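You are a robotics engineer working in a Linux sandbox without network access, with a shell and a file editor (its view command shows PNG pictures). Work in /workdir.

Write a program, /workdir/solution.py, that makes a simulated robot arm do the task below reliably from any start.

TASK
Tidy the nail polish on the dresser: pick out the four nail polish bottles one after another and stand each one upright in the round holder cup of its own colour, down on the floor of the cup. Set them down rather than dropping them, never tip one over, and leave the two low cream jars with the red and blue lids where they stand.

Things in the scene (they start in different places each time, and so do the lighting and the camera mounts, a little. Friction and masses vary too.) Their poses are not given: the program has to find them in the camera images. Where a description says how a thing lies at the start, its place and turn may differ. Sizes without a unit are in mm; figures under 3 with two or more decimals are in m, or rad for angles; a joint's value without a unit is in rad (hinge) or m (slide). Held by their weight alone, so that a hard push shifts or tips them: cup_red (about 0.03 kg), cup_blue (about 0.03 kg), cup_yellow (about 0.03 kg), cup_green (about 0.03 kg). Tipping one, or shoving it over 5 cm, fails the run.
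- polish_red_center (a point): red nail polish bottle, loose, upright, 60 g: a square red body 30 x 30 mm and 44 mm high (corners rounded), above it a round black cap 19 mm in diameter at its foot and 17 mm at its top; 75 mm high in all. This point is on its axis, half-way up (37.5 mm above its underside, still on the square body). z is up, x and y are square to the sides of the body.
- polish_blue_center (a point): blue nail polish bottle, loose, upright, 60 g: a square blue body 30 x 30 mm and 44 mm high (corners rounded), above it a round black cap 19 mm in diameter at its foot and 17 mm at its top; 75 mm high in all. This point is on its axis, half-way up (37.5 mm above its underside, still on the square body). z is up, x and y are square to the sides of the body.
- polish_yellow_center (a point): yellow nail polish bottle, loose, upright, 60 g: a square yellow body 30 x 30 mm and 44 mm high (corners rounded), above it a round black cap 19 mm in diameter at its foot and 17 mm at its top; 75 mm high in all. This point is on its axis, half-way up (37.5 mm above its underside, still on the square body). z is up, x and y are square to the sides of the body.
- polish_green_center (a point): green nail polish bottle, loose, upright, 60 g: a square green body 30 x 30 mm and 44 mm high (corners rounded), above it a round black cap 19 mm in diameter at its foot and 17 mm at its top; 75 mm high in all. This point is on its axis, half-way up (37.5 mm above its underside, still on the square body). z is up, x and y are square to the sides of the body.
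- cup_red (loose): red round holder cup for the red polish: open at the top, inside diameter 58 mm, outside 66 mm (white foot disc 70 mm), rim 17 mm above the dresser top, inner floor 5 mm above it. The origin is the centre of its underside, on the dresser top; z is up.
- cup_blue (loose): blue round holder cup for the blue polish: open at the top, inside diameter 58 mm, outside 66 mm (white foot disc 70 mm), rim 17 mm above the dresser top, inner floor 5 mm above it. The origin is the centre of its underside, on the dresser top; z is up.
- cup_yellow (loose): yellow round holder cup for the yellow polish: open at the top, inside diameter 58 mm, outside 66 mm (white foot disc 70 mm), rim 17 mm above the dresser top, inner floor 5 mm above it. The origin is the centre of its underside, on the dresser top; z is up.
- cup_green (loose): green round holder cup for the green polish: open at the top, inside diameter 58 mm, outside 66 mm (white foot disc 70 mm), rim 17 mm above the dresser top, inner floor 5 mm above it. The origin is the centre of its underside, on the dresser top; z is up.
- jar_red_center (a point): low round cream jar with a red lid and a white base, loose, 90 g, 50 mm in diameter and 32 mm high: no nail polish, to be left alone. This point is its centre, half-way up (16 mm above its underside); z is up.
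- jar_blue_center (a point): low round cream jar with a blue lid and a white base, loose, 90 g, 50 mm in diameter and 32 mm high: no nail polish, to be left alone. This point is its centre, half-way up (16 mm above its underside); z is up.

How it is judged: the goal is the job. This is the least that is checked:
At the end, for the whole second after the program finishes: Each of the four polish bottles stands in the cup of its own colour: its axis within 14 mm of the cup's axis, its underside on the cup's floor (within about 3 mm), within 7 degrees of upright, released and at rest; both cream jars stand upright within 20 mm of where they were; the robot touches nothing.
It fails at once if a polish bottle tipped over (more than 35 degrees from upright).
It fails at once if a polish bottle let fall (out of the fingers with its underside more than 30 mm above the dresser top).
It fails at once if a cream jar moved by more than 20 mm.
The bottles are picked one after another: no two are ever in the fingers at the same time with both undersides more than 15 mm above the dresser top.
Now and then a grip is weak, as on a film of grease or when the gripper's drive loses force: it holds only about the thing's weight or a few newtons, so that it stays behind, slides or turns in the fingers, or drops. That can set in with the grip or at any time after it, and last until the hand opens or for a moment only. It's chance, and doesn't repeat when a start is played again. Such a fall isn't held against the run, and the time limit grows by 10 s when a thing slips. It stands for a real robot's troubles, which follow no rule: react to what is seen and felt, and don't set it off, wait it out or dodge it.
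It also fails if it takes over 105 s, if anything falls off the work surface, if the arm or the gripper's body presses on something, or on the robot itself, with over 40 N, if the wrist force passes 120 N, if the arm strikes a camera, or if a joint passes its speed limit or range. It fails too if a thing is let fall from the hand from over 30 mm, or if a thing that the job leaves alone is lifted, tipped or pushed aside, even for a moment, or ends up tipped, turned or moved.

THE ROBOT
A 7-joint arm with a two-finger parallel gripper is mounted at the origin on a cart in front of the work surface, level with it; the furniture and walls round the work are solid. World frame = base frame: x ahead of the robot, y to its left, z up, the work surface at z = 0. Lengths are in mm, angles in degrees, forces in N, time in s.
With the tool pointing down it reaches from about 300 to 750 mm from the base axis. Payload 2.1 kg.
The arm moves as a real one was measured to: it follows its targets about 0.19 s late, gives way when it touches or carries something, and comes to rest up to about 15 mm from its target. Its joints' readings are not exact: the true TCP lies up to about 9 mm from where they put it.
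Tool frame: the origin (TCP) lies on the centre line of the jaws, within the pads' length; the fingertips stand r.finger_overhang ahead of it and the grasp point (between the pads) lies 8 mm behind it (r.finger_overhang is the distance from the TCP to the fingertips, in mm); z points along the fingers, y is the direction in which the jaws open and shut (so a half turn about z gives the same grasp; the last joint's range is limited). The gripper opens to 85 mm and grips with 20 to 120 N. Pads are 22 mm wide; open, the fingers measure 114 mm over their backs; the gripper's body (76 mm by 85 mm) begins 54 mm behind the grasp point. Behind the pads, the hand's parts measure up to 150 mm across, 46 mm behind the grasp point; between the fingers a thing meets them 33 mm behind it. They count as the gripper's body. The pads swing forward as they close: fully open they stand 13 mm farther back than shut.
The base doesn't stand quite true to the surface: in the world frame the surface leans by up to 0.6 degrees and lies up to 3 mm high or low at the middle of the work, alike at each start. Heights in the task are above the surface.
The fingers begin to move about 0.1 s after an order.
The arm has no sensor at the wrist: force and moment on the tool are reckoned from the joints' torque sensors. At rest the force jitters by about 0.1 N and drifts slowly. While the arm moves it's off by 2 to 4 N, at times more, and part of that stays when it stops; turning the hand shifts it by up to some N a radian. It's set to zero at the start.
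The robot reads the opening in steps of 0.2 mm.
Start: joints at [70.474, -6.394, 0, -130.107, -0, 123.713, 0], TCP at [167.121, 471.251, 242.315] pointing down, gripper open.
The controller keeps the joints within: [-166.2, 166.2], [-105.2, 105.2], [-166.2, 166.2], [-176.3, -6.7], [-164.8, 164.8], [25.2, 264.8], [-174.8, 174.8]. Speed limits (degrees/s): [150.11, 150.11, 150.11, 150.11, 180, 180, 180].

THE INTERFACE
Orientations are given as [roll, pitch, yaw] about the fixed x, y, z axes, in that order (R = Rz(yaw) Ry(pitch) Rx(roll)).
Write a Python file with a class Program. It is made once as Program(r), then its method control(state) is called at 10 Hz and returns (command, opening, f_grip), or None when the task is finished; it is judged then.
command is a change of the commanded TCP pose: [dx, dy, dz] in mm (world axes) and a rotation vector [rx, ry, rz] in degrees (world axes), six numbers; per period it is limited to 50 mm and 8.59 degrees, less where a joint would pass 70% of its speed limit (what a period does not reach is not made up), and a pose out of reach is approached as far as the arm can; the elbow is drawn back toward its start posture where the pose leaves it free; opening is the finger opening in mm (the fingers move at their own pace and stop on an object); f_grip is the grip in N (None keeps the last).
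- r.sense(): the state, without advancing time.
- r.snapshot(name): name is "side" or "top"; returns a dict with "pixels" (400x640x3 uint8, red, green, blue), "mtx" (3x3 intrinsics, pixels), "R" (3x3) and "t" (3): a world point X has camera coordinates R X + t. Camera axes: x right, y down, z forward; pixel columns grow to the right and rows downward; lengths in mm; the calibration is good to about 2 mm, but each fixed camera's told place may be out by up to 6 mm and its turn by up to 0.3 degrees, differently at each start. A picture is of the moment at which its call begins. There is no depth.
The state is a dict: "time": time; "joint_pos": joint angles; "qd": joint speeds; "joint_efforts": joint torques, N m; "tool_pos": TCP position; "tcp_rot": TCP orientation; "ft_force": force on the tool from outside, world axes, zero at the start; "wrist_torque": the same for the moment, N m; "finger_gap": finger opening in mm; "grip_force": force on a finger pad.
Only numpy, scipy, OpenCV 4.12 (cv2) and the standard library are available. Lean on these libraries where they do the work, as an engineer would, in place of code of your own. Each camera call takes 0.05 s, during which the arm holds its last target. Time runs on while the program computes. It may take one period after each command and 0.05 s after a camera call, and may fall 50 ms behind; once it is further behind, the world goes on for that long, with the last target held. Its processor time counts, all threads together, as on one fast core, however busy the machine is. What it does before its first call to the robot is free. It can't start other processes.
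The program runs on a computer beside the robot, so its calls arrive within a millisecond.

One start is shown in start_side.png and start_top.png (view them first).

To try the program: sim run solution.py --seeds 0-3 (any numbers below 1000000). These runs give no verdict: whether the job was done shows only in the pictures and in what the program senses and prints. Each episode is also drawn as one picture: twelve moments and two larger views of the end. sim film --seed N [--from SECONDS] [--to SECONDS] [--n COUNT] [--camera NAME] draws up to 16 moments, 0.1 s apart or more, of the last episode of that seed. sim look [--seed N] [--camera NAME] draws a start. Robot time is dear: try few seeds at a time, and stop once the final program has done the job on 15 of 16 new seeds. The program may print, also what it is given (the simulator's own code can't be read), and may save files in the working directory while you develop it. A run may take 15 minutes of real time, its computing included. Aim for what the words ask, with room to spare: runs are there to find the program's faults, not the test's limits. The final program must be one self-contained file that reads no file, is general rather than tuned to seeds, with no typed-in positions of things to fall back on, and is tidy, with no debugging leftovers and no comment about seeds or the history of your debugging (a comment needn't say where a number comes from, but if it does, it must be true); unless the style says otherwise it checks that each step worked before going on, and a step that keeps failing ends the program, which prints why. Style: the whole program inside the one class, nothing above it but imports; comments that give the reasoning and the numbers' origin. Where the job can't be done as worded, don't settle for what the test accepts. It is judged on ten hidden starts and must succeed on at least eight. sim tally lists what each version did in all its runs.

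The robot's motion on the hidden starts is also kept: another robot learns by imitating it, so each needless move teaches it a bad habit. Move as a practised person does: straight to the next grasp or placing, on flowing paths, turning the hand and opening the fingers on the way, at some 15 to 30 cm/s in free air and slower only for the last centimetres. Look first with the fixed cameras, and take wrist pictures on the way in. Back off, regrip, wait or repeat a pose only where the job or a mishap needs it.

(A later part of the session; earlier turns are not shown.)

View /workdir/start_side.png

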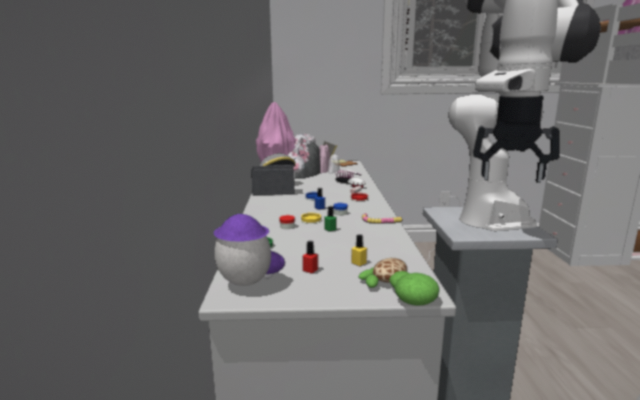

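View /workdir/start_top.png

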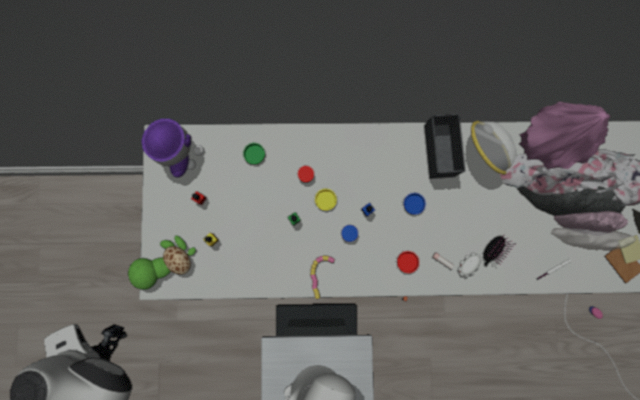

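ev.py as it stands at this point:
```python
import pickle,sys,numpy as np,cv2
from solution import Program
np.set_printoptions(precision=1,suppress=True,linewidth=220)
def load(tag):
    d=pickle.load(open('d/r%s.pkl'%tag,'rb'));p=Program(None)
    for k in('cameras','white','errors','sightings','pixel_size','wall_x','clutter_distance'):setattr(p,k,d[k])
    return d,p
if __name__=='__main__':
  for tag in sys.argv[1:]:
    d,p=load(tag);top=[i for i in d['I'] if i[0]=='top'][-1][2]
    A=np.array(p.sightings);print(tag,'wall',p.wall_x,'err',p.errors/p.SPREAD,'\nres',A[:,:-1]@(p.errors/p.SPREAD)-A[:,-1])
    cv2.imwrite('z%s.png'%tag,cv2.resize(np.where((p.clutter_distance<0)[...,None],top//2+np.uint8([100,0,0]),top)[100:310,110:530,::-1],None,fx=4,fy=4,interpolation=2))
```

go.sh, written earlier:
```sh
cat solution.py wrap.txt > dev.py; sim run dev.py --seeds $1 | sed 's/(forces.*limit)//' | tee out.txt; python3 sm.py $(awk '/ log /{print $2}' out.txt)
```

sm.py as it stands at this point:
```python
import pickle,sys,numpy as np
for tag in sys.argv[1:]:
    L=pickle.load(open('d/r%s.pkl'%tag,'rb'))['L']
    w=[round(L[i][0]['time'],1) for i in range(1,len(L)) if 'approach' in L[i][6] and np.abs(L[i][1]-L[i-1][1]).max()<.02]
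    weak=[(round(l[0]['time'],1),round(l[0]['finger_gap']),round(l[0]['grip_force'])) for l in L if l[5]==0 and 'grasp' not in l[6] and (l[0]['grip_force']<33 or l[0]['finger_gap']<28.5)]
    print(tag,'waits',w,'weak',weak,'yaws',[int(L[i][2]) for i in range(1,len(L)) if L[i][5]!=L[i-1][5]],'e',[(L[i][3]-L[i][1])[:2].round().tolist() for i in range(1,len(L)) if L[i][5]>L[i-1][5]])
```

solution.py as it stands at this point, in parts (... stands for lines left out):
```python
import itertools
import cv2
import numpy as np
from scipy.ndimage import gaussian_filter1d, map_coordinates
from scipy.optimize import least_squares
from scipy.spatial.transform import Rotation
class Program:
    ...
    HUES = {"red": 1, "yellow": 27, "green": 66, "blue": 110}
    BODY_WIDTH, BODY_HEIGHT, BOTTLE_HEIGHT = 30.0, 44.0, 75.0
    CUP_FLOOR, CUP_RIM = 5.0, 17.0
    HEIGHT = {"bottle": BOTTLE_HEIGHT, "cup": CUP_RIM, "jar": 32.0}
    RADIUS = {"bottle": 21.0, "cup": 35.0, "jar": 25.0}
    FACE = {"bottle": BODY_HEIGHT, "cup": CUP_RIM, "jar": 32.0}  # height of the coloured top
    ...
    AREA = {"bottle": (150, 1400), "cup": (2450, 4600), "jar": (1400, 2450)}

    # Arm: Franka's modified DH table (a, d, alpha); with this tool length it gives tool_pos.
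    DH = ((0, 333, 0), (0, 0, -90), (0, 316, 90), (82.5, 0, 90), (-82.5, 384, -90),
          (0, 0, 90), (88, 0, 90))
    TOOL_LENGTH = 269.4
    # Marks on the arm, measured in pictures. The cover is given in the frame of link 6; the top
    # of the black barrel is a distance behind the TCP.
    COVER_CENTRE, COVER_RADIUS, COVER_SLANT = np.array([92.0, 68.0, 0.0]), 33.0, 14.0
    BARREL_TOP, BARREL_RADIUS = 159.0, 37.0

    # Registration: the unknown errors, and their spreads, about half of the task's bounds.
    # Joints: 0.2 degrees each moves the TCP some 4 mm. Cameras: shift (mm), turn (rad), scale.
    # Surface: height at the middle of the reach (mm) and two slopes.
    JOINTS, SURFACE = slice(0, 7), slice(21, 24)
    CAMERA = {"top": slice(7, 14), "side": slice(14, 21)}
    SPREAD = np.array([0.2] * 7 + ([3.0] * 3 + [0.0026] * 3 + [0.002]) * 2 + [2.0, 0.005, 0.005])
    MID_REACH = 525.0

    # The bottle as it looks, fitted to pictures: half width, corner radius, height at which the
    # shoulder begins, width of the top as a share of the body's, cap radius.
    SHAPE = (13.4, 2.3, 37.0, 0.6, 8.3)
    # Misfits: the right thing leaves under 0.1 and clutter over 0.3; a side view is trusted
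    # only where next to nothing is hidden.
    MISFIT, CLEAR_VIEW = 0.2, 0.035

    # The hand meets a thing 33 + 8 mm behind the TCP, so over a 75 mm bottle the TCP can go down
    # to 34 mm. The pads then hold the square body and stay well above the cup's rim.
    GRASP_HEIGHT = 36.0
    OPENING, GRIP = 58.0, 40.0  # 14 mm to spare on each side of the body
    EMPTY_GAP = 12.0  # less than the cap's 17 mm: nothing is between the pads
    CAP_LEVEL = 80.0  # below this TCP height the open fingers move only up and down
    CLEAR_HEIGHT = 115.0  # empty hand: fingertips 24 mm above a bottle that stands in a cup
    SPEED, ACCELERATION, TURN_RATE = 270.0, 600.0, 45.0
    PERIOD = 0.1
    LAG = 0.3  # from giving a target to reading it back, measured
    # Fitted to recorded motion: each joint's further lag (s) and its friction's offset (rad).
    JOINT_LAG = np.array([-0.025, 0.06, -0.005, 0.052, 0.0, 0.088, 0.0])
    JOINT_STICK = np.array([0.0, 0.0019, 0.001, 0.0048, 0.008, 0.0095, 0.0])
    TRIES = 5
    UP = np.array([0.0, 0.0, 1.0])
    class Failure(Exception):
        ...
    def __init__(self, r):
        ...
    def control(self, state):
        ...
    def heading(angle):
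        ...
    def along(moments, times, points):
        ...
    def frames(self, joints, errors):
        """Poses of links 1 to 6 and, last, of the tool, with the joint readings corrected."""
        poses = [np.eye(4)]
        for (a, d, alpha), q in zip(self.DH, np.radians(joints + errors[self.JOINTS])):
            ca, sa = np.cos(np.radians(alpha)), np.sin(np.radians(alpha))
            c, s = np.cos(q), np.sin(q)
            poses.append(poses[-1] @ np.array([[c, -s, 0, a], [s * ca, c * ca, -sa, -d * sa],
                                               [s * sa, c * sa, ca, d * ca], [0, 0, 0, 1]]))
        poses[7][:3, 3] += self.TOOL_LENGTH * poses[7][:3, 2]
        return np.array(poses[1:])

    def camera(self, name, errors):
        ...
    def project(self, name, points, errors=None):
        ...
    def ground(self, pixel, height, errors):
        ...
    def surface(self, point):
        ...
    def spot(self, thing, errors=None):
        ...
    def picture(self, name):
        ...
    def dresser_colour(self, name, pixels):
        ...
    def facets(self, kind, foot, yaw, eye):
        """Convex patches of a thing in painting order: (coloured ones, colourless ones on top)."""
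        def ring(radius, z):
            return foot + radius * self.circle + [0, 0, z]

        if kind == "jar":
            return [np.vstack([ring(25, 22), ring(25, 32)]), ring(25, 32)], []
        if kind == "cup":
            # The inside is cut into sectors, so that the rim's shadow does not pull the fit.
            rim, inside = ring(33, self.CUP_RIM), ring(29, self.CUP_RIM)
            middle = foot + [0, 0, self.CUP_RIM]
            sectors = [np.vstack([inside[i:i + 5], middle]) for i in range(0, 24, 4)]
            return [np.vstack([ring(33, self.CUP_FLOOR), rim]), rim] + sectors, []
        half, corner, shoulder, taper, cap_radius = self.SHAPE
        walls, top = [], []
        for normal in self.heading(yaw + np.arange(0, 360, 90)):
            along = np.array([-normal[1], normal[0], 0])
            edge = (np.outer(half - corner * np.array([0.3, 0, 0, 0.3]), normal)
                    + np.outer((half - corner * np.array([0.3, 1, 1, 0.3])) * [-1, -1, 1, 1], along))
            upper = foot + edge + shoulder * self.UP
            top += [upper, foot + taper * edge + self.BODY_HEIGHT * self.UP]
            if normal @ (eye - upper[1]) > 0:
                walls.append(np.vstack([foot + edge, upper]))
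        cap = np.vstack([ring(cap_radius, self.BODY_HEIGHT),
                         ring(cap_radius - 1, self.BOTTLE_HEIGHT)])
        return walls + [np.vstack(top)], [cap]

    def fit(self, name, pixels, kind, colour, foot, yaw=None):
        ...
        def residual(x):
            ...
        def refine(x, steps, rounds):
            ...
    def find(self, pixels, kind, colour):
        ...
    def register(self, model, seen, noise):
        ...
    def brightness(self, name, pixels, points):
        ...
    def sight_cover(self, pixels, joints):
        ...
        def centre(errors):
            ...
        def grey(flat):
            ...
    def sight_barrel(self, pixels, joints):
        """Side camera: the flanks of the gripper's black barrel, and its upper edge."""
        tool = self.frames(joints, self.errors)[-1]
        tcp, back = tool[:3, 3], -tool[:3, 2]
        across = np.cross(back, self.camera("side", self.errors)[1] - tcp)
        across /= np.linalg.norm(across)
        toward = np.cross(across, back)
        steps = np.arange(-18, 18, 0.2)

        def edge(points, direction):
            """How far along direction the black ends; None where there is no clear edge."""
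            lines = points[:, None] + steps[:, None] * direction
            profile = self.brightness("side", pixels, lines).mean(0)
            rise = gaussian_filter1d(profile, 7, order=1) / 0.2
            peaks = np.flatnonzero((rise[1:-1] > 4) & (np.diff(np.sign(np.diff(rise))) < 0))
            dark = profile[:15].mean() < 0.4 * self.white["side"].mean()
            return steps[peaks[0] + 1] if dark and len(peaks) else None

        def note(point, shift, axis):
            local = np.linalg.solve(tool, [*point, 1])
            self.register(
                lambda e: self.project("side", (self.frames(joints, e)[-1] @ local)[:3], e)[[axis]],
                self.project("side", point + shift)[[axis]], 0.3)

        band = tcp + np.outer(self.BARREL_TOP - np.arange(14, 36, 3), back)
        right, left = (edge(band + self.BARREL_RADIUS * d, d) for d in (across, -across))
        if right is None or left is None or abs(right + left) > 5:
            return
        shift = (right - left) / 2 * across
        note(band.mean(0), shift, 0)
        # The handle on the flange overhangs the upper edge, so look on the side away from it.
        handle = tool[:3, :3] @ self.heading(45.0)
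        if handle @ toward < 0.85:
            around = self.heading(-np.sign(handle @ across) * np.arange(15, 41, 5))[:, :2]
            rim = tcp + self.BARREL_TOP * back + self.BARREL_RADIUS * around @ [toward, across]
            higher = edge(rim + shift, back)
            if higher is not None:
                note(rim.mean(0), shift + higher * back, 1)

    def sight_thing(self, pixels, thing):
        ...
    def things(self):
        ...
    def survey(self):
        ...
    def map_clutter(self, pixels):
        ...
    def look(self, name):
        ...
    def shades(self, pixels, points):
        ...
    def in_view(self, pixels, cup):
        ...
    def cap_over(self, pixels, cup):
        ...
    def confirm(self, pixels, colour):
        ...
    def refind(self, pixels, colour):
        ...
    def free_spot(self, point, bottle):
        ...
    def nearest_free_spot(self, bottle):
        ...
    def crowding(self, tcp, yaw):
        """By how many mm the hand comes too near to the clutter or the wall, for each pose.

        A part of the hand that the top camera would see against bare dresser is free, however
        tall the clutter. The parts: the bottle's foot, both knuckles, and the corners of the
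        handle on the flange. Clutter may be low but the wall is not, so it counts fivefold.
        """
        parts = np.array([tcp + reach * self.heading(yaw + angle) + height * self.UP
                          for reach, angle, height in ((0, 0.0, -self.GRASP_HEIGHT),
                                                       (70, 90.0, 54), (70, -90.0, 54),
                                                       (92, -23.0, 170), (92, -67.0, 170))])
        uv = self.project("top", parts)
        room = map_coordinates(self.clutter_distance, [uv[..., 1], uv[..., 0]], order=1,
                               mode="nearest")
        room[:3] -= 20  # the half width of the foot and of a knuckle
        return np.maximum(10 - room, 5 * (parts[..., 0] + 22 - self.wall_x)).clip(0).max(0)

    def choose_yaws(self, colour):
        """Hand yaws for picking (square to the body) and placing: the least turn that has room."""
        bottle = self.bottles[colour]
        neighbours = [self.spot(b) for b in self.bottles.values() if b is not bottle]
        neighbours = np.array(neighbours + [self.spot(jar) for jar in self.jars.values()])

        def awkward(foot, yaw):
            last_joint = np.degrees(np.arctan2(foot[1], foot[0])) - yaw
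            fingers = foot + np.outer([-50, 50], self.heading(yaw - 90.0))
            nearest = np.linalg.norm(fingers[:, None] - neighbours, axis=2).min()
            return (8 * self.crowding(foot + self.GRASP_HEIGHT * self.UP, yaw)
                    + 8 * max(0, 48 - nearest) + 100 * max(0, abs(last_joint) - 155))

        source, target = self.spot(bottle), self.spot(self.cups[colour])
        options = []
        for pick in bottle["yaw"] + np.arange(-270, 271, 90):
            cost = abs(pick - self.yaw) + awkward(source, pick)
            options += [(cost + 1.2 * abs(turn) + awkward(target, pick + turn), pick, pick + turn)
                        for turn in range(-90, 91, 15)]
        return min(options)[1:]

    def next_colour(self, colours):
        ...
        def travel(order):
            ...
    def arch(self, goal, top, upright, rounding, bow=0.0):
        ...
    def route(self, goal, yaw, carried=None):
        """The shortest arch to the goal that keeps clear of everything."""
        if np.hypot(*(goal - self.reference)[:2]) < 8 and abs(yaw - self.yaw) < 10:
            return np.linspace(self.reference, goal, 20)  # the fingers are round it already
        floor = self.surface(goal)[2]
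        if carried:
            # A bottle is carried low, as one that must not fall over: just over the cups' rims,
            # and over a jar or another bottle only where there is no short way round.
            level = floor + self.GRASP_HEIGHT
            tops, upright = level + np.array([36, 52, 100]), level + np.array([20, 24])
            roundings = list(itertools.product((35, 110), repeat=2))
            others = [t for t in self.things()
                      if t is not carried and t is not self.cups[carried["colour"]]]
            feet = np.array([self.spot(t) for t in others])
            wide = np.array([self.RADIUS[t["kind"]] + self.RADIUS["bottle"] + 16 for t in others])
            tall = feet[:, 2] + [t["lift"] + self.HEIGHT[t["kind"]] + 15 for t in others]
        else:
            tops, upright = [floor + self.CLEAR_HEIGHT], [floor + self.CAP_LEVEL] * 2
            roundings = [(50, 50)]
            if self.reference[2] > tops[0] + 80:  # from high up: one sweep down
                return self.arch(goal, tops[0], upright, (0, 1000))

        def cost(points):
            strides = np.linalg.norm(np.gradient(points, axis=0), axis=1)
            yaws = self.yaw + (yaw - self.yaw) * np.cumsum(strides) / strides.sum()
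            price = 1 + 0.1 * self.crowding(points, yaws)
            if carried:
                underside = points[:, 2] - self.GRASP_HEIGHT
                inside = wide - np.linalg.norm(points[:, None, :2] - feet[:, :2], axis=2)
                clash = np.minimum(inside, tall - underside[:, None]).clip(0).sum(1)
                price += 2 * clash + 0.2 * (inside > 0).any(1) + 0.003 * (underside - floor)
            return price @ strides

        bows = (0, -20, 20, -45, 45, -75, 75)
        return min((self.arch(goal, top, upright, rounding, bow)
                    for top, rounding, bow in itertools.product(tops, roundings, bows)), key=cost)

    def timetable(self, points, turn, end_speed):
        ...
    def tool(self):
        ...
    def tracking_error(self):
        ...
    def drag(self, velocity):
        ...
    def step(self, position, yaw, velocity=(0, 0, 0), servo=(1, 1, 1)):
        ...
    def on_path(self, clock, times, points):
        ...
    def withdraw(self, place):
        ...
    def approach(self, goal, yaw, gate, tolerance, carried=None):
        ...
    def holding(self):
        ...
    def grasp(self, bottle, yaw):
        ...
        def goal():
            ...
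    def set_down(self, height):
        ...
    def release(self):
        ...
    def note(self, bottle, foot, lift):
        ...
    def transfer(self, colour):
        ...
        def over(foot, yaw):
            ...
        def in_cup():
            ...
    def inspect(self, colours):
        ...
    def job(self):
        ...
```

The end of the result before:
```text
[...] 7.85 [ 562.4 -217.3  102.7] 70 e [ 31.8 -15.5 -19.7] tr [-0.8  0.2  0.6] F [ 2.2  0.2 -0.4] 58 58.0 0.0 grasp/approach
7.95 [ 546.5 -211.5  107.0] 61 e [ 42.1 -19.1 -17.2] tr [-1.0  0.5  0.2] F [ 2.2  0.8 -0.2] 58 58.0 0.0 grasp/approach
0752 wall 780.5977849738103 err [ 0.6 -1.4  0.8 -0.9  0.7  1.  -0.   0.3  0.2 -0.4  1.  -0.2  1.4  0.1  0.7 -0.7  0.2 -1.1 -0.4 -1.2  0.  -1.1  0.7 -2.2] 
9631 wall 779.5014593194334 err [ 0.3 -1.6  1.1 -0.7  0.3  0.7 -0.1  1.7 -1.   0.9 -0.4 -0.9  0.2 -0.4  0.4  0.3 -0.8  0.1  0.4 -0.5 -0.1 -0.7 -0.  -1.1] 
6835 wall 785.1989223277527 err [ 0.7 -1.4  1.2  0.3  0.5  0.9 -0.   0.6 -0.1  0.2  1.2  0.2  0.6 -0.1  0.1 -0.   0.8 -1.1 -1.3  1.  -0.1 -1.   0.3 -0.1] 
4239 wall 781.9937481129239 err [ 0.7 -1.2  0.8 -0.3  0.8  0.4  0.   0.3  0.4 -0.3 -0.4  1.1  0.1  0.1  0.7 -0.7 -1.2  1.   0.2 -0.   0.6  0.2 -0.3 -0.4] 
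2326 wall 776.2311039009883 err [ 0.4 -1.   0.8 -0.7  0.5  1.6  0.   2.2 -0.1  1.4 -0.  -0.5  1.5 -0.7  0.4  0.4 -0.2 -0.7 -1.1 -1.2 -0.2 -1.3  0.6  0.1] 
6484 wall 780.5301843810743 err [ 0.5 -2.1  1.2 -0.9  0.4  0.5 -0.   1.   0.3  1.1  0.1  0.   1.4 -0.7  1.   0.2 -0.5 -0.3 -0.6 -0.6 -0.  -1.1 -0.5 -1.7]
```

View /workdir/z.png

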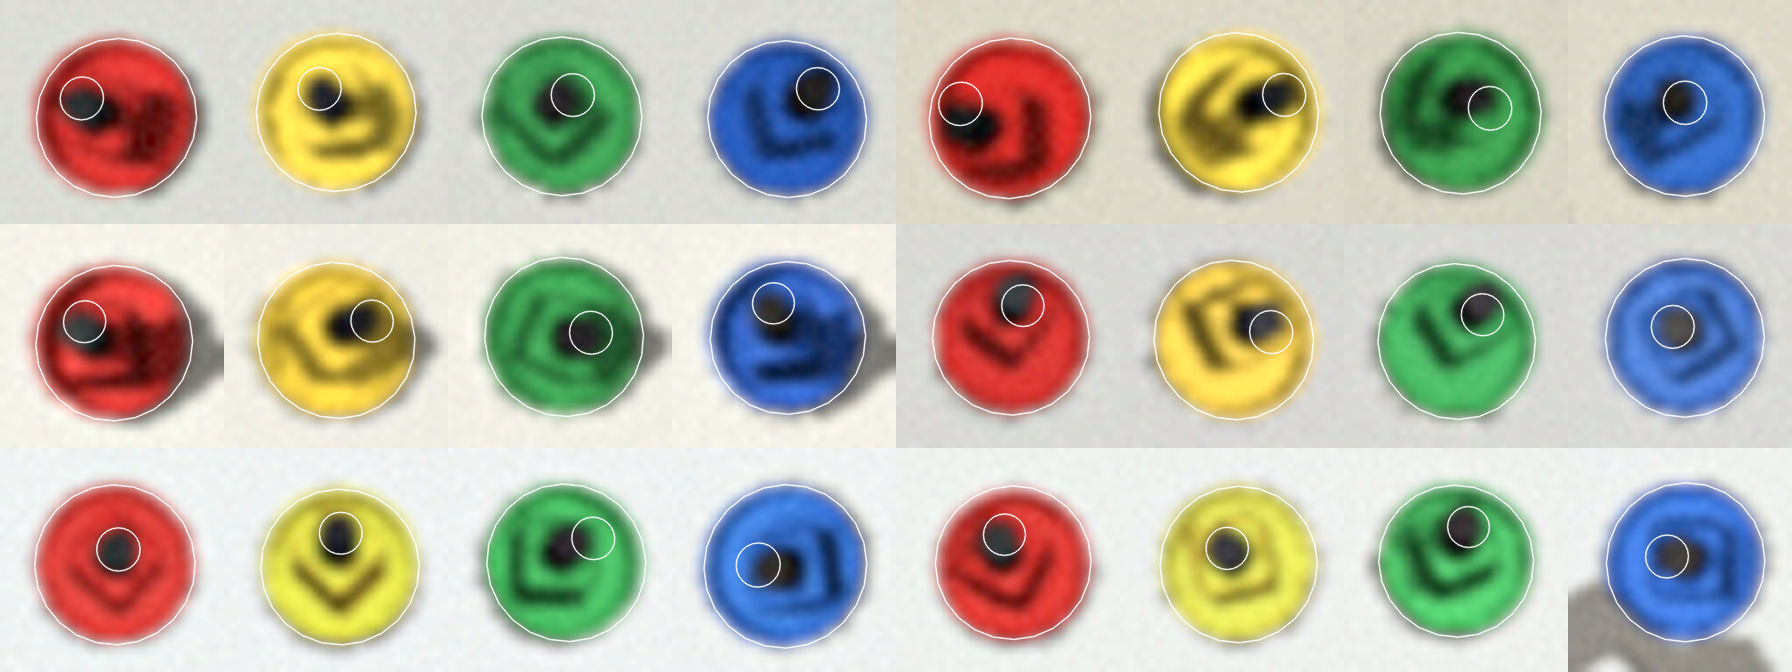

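```bash
cd /workdir; mkdir -p keep; cat > cal.py <<'E'
from ev import *
import inspect
np.set_printoptions(precision=2,suppress=True,linewidth=220)
def truth(d,p):
    out=[];L=d['L']
    rel=[i for i in range(1,len(L)) if L[i][5]>L[i-1][5]]
    for cup in d['T0'][4:8]:
        c=p.spot(cup);k=[i for i in rel if np.hypot(*(L[i][3]-c)[:2])<15]
        if not k:continue
        i=k[-1];ims=[x[2] for x in d['I'] if x[0]=='top' and x[1]['time']>L[i][0]['time'] and p.in_view(x[2],cup)]
        def fac(kind,foot,yaw,eye):
            a,b=Program.facets(p,'bottle',foot,yaw,eye);return Program.facets(p,'cup',c,0,eye)[0]+a,b
        p.facets=fac;o=[p.fit('top',im,'bottle',cup['colour'],c+5*p.UP,L[i][2]) for im in ims[-3:]];del p.facets
        if o:out.append((L[i+1],min(o,key=lambda a:a[2])[0],c))
    return out
if __name__=='__main__':
  RUN=[]
  for tag in sys.argv[1:]:
    d,p=load(tag);rows=[]
    def reg(model,seen,noise,kind=None):
        fr=inspect.stack()[1];kind=kind or fr.function;z=np.zeros(24);n=model(z);A=np.array([model(s)-n for s in np.diag(p.SPREAD)]).T;M=np.zeros((len(n),7));K=[kind+str(i) for i in range(len(n))]
        if kind=='sight_cover':
            for j in range(3):p.COVER_CENTRE=Program.COVER_CENTRE+np.eye(3)[j];M[:,j]=model(z)-n
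            del p.COVER_CENTRE
        if kind=='note':
            ax=fr.frame.f_locals['axis'];pt=fr.frame.f_locals['point'];K=['barrel%d'%ax]
            if ax:M[0,3]=(p.project('side',pt+p.UP)-p.project('side',pt))[1]
        if kind=='sight_thing':
            t=fr.frame.f_locals['thing'];pt=p.spot(t);M[1,4+['bottle','cup','jar'].index(t['kind'])]=(p.project('side',pt+p.UP)-p.project('side',pt))[1];K=[t['kind']+'0',t['kind']+'1']
        for i in range(len(n)):rows.append((K[i],A[i]/noise,M[i]/noise,(seen-n)[i]/noise))
    p.register=reg
    for n,st,im,e in d['I'][1:]:(p.sight_cover if n=='top' else p.sight_barrel)(im,st['joint_pos'])
    for t in d['T0']:p.sight_thing(d['I'][1][2],t)
    for l,f,c in truth(d,p):
        j=p.heading(l[2]-90.);px=p.project('top',f+55*p.UP);q=l[0]['joint_pos']
        m=lambda e:np.array([(p.ground(px,60,e)-p.frames(q,e)[-1]@np.array([0,0,36,1.])[:,None].ravel()[:4]@np.eye(4)[:,:3])@j])
        print(tag,c[:2].round(),'off',(f-c)[:2],'servo',(l[3]-l[1])[:2],'jaw',j[:2],m(p.errors))
        reg(m,0,.8,'truth')
    RUN.append(rows)
  N=len(RUN)
  for shared in(0,1):
    A=[];b=[];K=[]
    for r,rows in enumerate(RUN):
        for k,a,m,y in rows:
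            v=np.zeros(24*N+17);a=a.copy();v[-3:]=a[21:];a[21:]=0
            if shared:v[-10:-3]=a[:7];a[:7]=0
            v[24*r:24*r+24]=a;v[-17:-10]=m*[5,8,1,4,2,.5,2];A.append(v);b.append(y);K.append(k)
    A=np.array(A);b=np.array(b);K=np.array(K);w=np.ones(len(b))
    for _ in range(15):x=np.linalg.solve((A.T*w)@A+np.eye(A.shape[1]),(A.T*w)@b);r=A@x-b;w=1/(1+(r/2)**2)
    print('shared',shared,'cost',np.sum(4*np.log1p((r/2)**2))+x@x,'marks',x[-17:-10]*[5,8,1,4,2,.5,2],'q',x[-10:-3],'surf',x[-3:]);print({str(k):(int((K==k).sum()),round(float(r[K==k].std()),2)) for k in sorted(set(K))});X=x[:-17].reshape(N,24);print(X.mean(0),'\n',X.std(0))
E
OMP_NUM_THREADS=1 python3 cal.py $(awk '/ log /{print $2}' out.txt)
```

```text
0752 [546. 314.] off [-2.08  0.06] servo [-1.7  -0.79] jaw [0.29 0.96] [1.09]
0752 [581. 161.] off [-2.68 -2.31] servo [-1.21 -0.71] jaw [0.98 0.2 ] [-1.75]
0752 [563. -74.] off [-0.23  3.93] servo [1.06 0.63] jaw [ 0.71 -0.71] [-2.09]
0752 [ 645. -246.] off [ 0.96 -0.52] servo [-0.1   0.58] jaw [0.97 0.24] [0.38]
9631 [516. 415.] off [-7.33  1.32] servo [-2.31 -1.61] jaw [ 0.07 -1.  ] [-3.51]
9631 [ 527. -386.] off [-0.1   2.53] servo [1.41 1.34] jaw [-0.78  0.63] [1.42]
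9631 [ 423. -243.] off [4.3  5.46] servo [-0.21  0.78] jaw [-0.37 -0.93] [-5.05]
9631 [498.  -7.] off [2.46 4.44] servo [3.04 0.66] jaw [0.86 0.51] [0.96]
6835 [566. 255.] off [-2.87  2.22] servo [-0.56 -0.82] jaw [ 0.04 -1.  ] [-3.2]
6835 [ 530. -322.] off [1.41 4.3 ] servo [-2.01  1.61] jaw [0.85 0.53] [4.2]
6835 [ 399. -236.] off [-1.23  1.99] servo [-0.66  0.43] jaw [ 0.91 -0.42] [-1.95]
6835 [684. 120.] off [-2.49  0.73] servo [-1.26 -0.76] jaw [0.99 0.15] [-0.67]
4239 [ 666. -110.] off [6.65 2.27] servo [ 2.82 -0.26] jaw [0.59 0.81] [4.15]
4239 [ 447. -322.] off [4.78 1.  ] servo [0.66 0.47] jaw [0.9  0.44] [3.59]
4239 [ 615. -231.] off [ 6.89 -0.94] servo [ 2.6  -1.23] jaw [0.86 0.51] [3.53]
4239 [480. 102.] off [ 0.54 -1.77] servo [ 0.8  -0.85] jaw [0.87 0.49] [-0.19]
2326 [518. -29.] off [0.35 0.37] servo [-1.43  0.16] jaw [-0.69 -0.73] [-1.19]
2326 [681. -11.] off [0.66 0.9 ] servo [ 0.79 -0.49] jaw [-0.75 -0.67] [-0.81]
2326 [ 592. -233.] off [-0.78  7.96] servo [-1.45  2.32] jaw [1. 0.] [0.58]
2326 [408. 228.] off [-1.62 -5.38] servo [-1.18 -0.87] jaw [-0.98 -0.17] [1.73]
6484 [612.  81.] off [-2.04  2.88] servo [-0.1   0.29] jaw [ 0.88 -0.48] [-2.63]
6484 [504. 104.] off [0.41 0.89] servo [-1.11  0.4 ] jaw [0.96 0.29] [-1.06]
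6484 [ 667. -111.] off [2.   2.26] servo [-0.18  0.74] jaw [0.92 0.39] [2.17]
6484 [413. 167.] off [ 0.45 -3.46] servo [ 1.23 -0.32] jaw [ 1.   -0.04] [-0.7]
shared 0 cost 230.8331518427562 marks [-3.63  6.71  2.03  3.82  3.41 -0.22 -1.12] q [0. 0. 0. 0. 0. 0. 0.] surf [-1.17  1.1  -1.31]
{'barrel0': (87, 0.94), 'barrel1': (58, 0.58), 'bottle0': (16, 0.67), 'bottle1': (16, 0.44), 'cup0': (17, 0.41), 'cup1': (17, 0.75), 'jar0': (6, 0.58), 'jar1': (6, 0.69), 'sight_cover0': (83, 0.57), 'sight_cover1': (83, 0.6), 'truth0': (24, 0.8)}
[ 0.39 -0.23  1.7  -0.37  0.73 -0.27 -0.01  0.12 -0.09  0.28 -0.04 -0.4   0.53 -0.2   0.21 -0.22 -0.15 -0.47 -0.56  0.45  0.11  0.    0.    0.  ] 
 [0.16 0.2  0.25 0.25 0.4  0.31 0.02 0.65 0.38 0.7  0.6  0.77 0.67 0.36 0.32 0.55 0.58 0.98 0.65 0.81 0.34 0.   0.   0.  ]
shared 1 cost 210.35423795040873 marks [-3.78  6.48  1.27  3.58  3.41 -0.22 -1.17] q [-0.16 -0.44  2.33 -0.38  2.19 -0.82 -0.09] surf [-1.12  1.14 -1.28]
{'barrel0': (87, 0.94), 'barrel1': (58, 0.58), 'bottle0': (16, 0.66), 'bottle1': (16, 0.42), 'cup0': (17, 0.43), 'cup1': (17, 0.83), 'jar0': (6, 0.6), 'jar1': (6, 0.72), 'sight_cover0': (83, 0.53), 'sight_cover1': (83, 0.59), 'truth0': (24, 0.67)}
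[ 0.    0.    0.    0.    0.    0.    0.    0.08 -0.19  0.27 -0.05 -0.22  0.58 -0.22  0.06 -0.1  -0.1  -0.46 -0.46  0.33  0.07  0.    0.    0.  ] 
 [0.   0.   0.   0.   0.   0.   0.   0.73 0.36 0.74 0.66 0.79 0.76 0.41 0.3  0.56 0.56 1.02 0.71 0.84 0.39 0.   0.   0.  ]
```

```bash
cd /workdir; for t in $(awk '/ log /{print $2}' out.txt); do cp d/r$t.pkl d/ra$t.pkl; done; cat > ed.py <<'E'
s=open('solution.py').read()
def R(a,b):
    global s
    assert s.count(a)==1,(s.count(a),a)
    s=s.replace(a,b);open('solution.py','w').write(s)
def B(a,b,new):
    i=s.index(a);R(s[i:s.index(b,i)],new)
E
python3 - <<'E'
from ed import *
R("[92.0, 68.0, 0.0]","[88.0, 74.5, 0.0]");R("159.0, 37.0","162.4, 37.0")
R("np.arange(14, 36, 3)","np.arange(17, 39, 3)")
R("ring(25, 22)","ring(25, 20)")
R("    MID_REACH = 525.0\n","    MID_REACH = 525.0\n    # The lasting part of this arm's joint errors, calibrated from recorded pictures of it.\n    JOINT_OFFSETS = np.array([0.0, -0.09, 0.45, -0.08, 0.4, -0.16, 0.0])\n")
R("""        for (a, d, alpha), q in zip(self.DH, np.radians(joints + errors[self.JOINTS])):""","""        angles = np.radians(joints + self.JOINT_OFFSETS + errors[self.JOINTS])
        for (a, d, alpha), q in zip(self.DH, angles):""")
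B("    # The bottle as it looks","    # Misfits","""    # The bottle's colour as it shows, fitted to pictures: half width, corner radius, the heights
    # of its lower edge, shoulder and neck, the neck's width as a share of the body's, cap radius.
    SHAPE = (13.4, 2.3, 3.0, 40.0, 47.0, 0.6, 8.3)
""")
R("half, corner, shoulder, taper,","half, corner, heel, shoulder, neck, taper,")
R("taper * edge + self.BODY_HEIGHT * self.UP","taper * edge + neck * self.UP")
R("[foot + edge, upper]","[foot + edge + heel * self.UP, upper]")
B("        cap = np.vstack([ring(cap_radius","        return walls","        cap = np.vstack([ring(cap_radius, neck), ring(cap_radius - 1, self.BOTTLE_HEIGHT)])\n")
R("level + np.array([36, 52, 100]), level + np.array([20, 24])","level + np.array([44, 56, 102]), level + np.array([22, 32])")
R('self.HEIGHT[t["kind"]] + 15','self.HEIGHT[t["kind"]] + 20')
R("270.0, 600.0, 45.0","270.0, 520.0, 50.0")
B("        tall the clutter. The parts",'        """',"""        tall the clutter. The parts: the bottle's foot, both knuckles, and the corners of the
        handle on the flange, which rides 200 mm up and so is checked against the wall only.
        Clutter may be low or a mere shadow but the wall is neither, so it counts fivefold.
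""")
B('        uv = self.project("top", parts)',"    def choose_yaws",'''        uv = self.project("top", parts[:3])
        room = map_coordinates(self.clutter_distance, [uv[..., 1], uv[..., 0]], order=1,
                               mode="nearest")
        return ((30 - room.min(0)).clip(0, 40)
                + 5 * (parts[..., 0].max(0) + 22 - self.wall_x).clip(0))

''')
E
sed -i "s|'/'.join(names\[1:\])))|'/'.join(names[1:]),s.commanded.copy(),s.r.sense()['time']))|" wrap.txt
cat > t4.py <<'E'
from ev import *
import glob
I=[]
for f in sorted(glob.glob('d/p*.pkl')):
    d=pickle.load(open(f,'rb'))
    class R: snapshot=lambda n:d[n][0]
    p=Program(R);p.state=d['st'];p.survey();top=d['top'][0]['pixels'];print(round(p.wall_x),end=' ')
    I.append(cv2.resize(np.where((p.clutter_distance<0)[...,None],top//2+np.uint8([100,0,0]),top)[100:310,110:530,::-1],None,fx=1.3,fy=1.3))
cv2.imwrite('z2.png',np.vstack([np.hstack(I[i:i+3]) for i in range(0,12,3)]))
E
python3 t4.py; sed -i 's/weak=\[(round/weak=[(round/; s/,weak,/,weak[::3],/' sm.py; bash go.sh 6-11
```

View /workdir/z2.png

```text
777 778 779 783 774 778 781 780 776 781 779 779 seed 6: ran (28.54 s, 0.29 s of it while the program computed)
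  peaks : {'wrist_N': 7.0, 'joint_speed': 0.38}
  printed:
    early [1.5, 0.3, -0.3, -0.2] off [[-3.0, 2.0], [-1.0, 1.0], [-2.0, 1.0], [2.0, 0.0]]
    All four bottles stand in their cups.
    log 3117
seed 7: ran (32.46 s, 0.26 s of it while the program computed)
  peaks : {'wrist_N': 6.11, 'joint_speed': 0.41}
  printed:
    11.4 s, blue bottle: the grip gave way
    24.9 s, red bottle: the grip gave way
    early [1.8, -3.6, -1.4, 0.2, -0.6, -1.5] off [[2.0, 4.0], [1.0, 5.0], [-1.0, 1.0], [2.0, 3.0]]
    All four bottles stand in their cups.
    log 2129
seed 8: ran (29.47 s, 0.22 s of it while the program computed)
  peaks : {'wrist_N': 6.26, 'joint_speed': 0.43}
  printed:
    early [-1.3, -0.9, -0.5, 1.9] off [[1.0, -2.0], [-1.0, 2.0], [2.0, 2.0], [-1.0, 5.0]]
    All four bottles stand in their cups.
    log 6522
seed 9: ran (31.09 s, 0.29 s of it while the program computed)
  peaks : {'wrist_N': 6.82, 'joint_speed': 0.38}
  printed:
    10.6 s, green bottle: the grip gave way
    12.6 s, green bottle: the grip gave way
    early [1.9, -3.6, -4.1, -2.0, -0.3, 0.7] off [[-4.0, 3.0], [1.0, -2.0], [-2.0, -2.0], [1.0, 2.0]]
    All four bottles stand in their cups.
    log 7687
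seed 10: ran (29.31 s, 0.31 s of it while the program computed)
  peaks : {'wrist_N': 5.18, 'joint_speed': 0.52}
  printed:
    17.0 s, yellow bottle: the grip gave way
    early [0.8, -1.5, -0.9, -0.3, 0.8] off [[0.0, 2.0], [1.0, 1.0], [2.0, 5.0], [-1.0, 1.0]]
    All four bottles stand in their cups.
    log 7203
seed 11: ran (30.61 s, 0.26 s of it while the program computed)
  peaks : {'wrist_N': 5.33, 'joint_speed': 0.38}
  printed:
    early [0.3, 0.6, 2.4, -0.4] off [[2.0, 0.0], [1.0, 0.0], [-3.0, -1.0], [0.0, 2.0]]
    All four bottles stand in their cups.
    log 2776
seed 6 drawn, picture: /workdir/pics/film_28_6.png
seed 7 drawn, picture: /workdir/pics/film_28_7.png
seed 8 drawn, picture: /workdir/pics/film_28_8.png
seed 9 drawn, picture: /workdir/pics/film_28_9.png
seed 10 drawn, picture: /workdir/pics/film_28_10.png
seed 11 drawn, picture: /workdir/pics/film_28_11.png
6 run
3117 waits [5.5, 11.5, 11.6] weak [] yaws [101, 116, 111, 111, 39, 39, 42, 42] e [[-1.0, 0.0], [-1.0, 0.0], [0.0, 1.0], [1.0, -1.0]]
2129 waits [27.7, 27.8, 27.9] weak [(10.4, 30, 8), (10.7, 30, 4), (11.0, 30, 5), (24.2, 30, 9), (24.5, 30, 9)] yaws [12, 12, 46, 46, 46, 46, 11, 26, 32, 32, 32, 32] e [[-0.0, 0.0], [-0.0, -0.0], [1.0, -0.0], [0.0, -0.0], [2.0, -0.0], [1.0, 1.0]]
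6522 waits [19.2, 19.3] weak [] yaws [104, 104, 80, 80, 38, 38, 1, -13] e [[0.0, -0.0], [-1.0, 1.0], [1.0, -1.0], [-1.0, 1.0]]
7687 waits [] weak [(9.6, 30, 7), (9.9, 30, 4), (10.2, 30, 4), (11.4, 30, 9), (11.7, 30, 8), (12.0, 30, 9), (12.3, 30, 8)] yaws [76, 106, 125, 125, 125, 125, 125, 125, 90, 90, 67, 67] e [[-4.0, 1.0], [-0.0, 0.0], [0.0, 0.0], [-1.0, -0.0], [-1.0, -0.0], [1.0, 0.0]]
7203 waits [19.6, 24.8, 24.9] weak [(16.1, 30, 21), (16.4, 30, 17), (16.7, 30, 17)] yaws [153, 153, -22, -22, -4, -4, -4, -4, -73, -73] e [[0.0, 1.0], [-1.0, 0.0], [2.0, -0.0], [-1.0, 0.0], [-2.0, 1.0]]
2776 waits [23.0, 23.1] weak [(4.4, 29, 29), (4.7, 29, 26), (5.0, 29, 26), (5.3, 29, 26), (5.6, 29, 26), (5.9, 29, 26), (6.2, 29, 26), (6.5, 29, 26), (6.9, 29, 26), (7.2, 29, 26), (7.5, 29, 26), (7.8, 29, 26), (19.4, 30, 18)] yaws [124, 49, 88, 103, 34, 34, 33, 33] e [[1.0, -0.0], [-0.0, -0.0], [-1.0, -1.0], [0.0, 1.0]]
```

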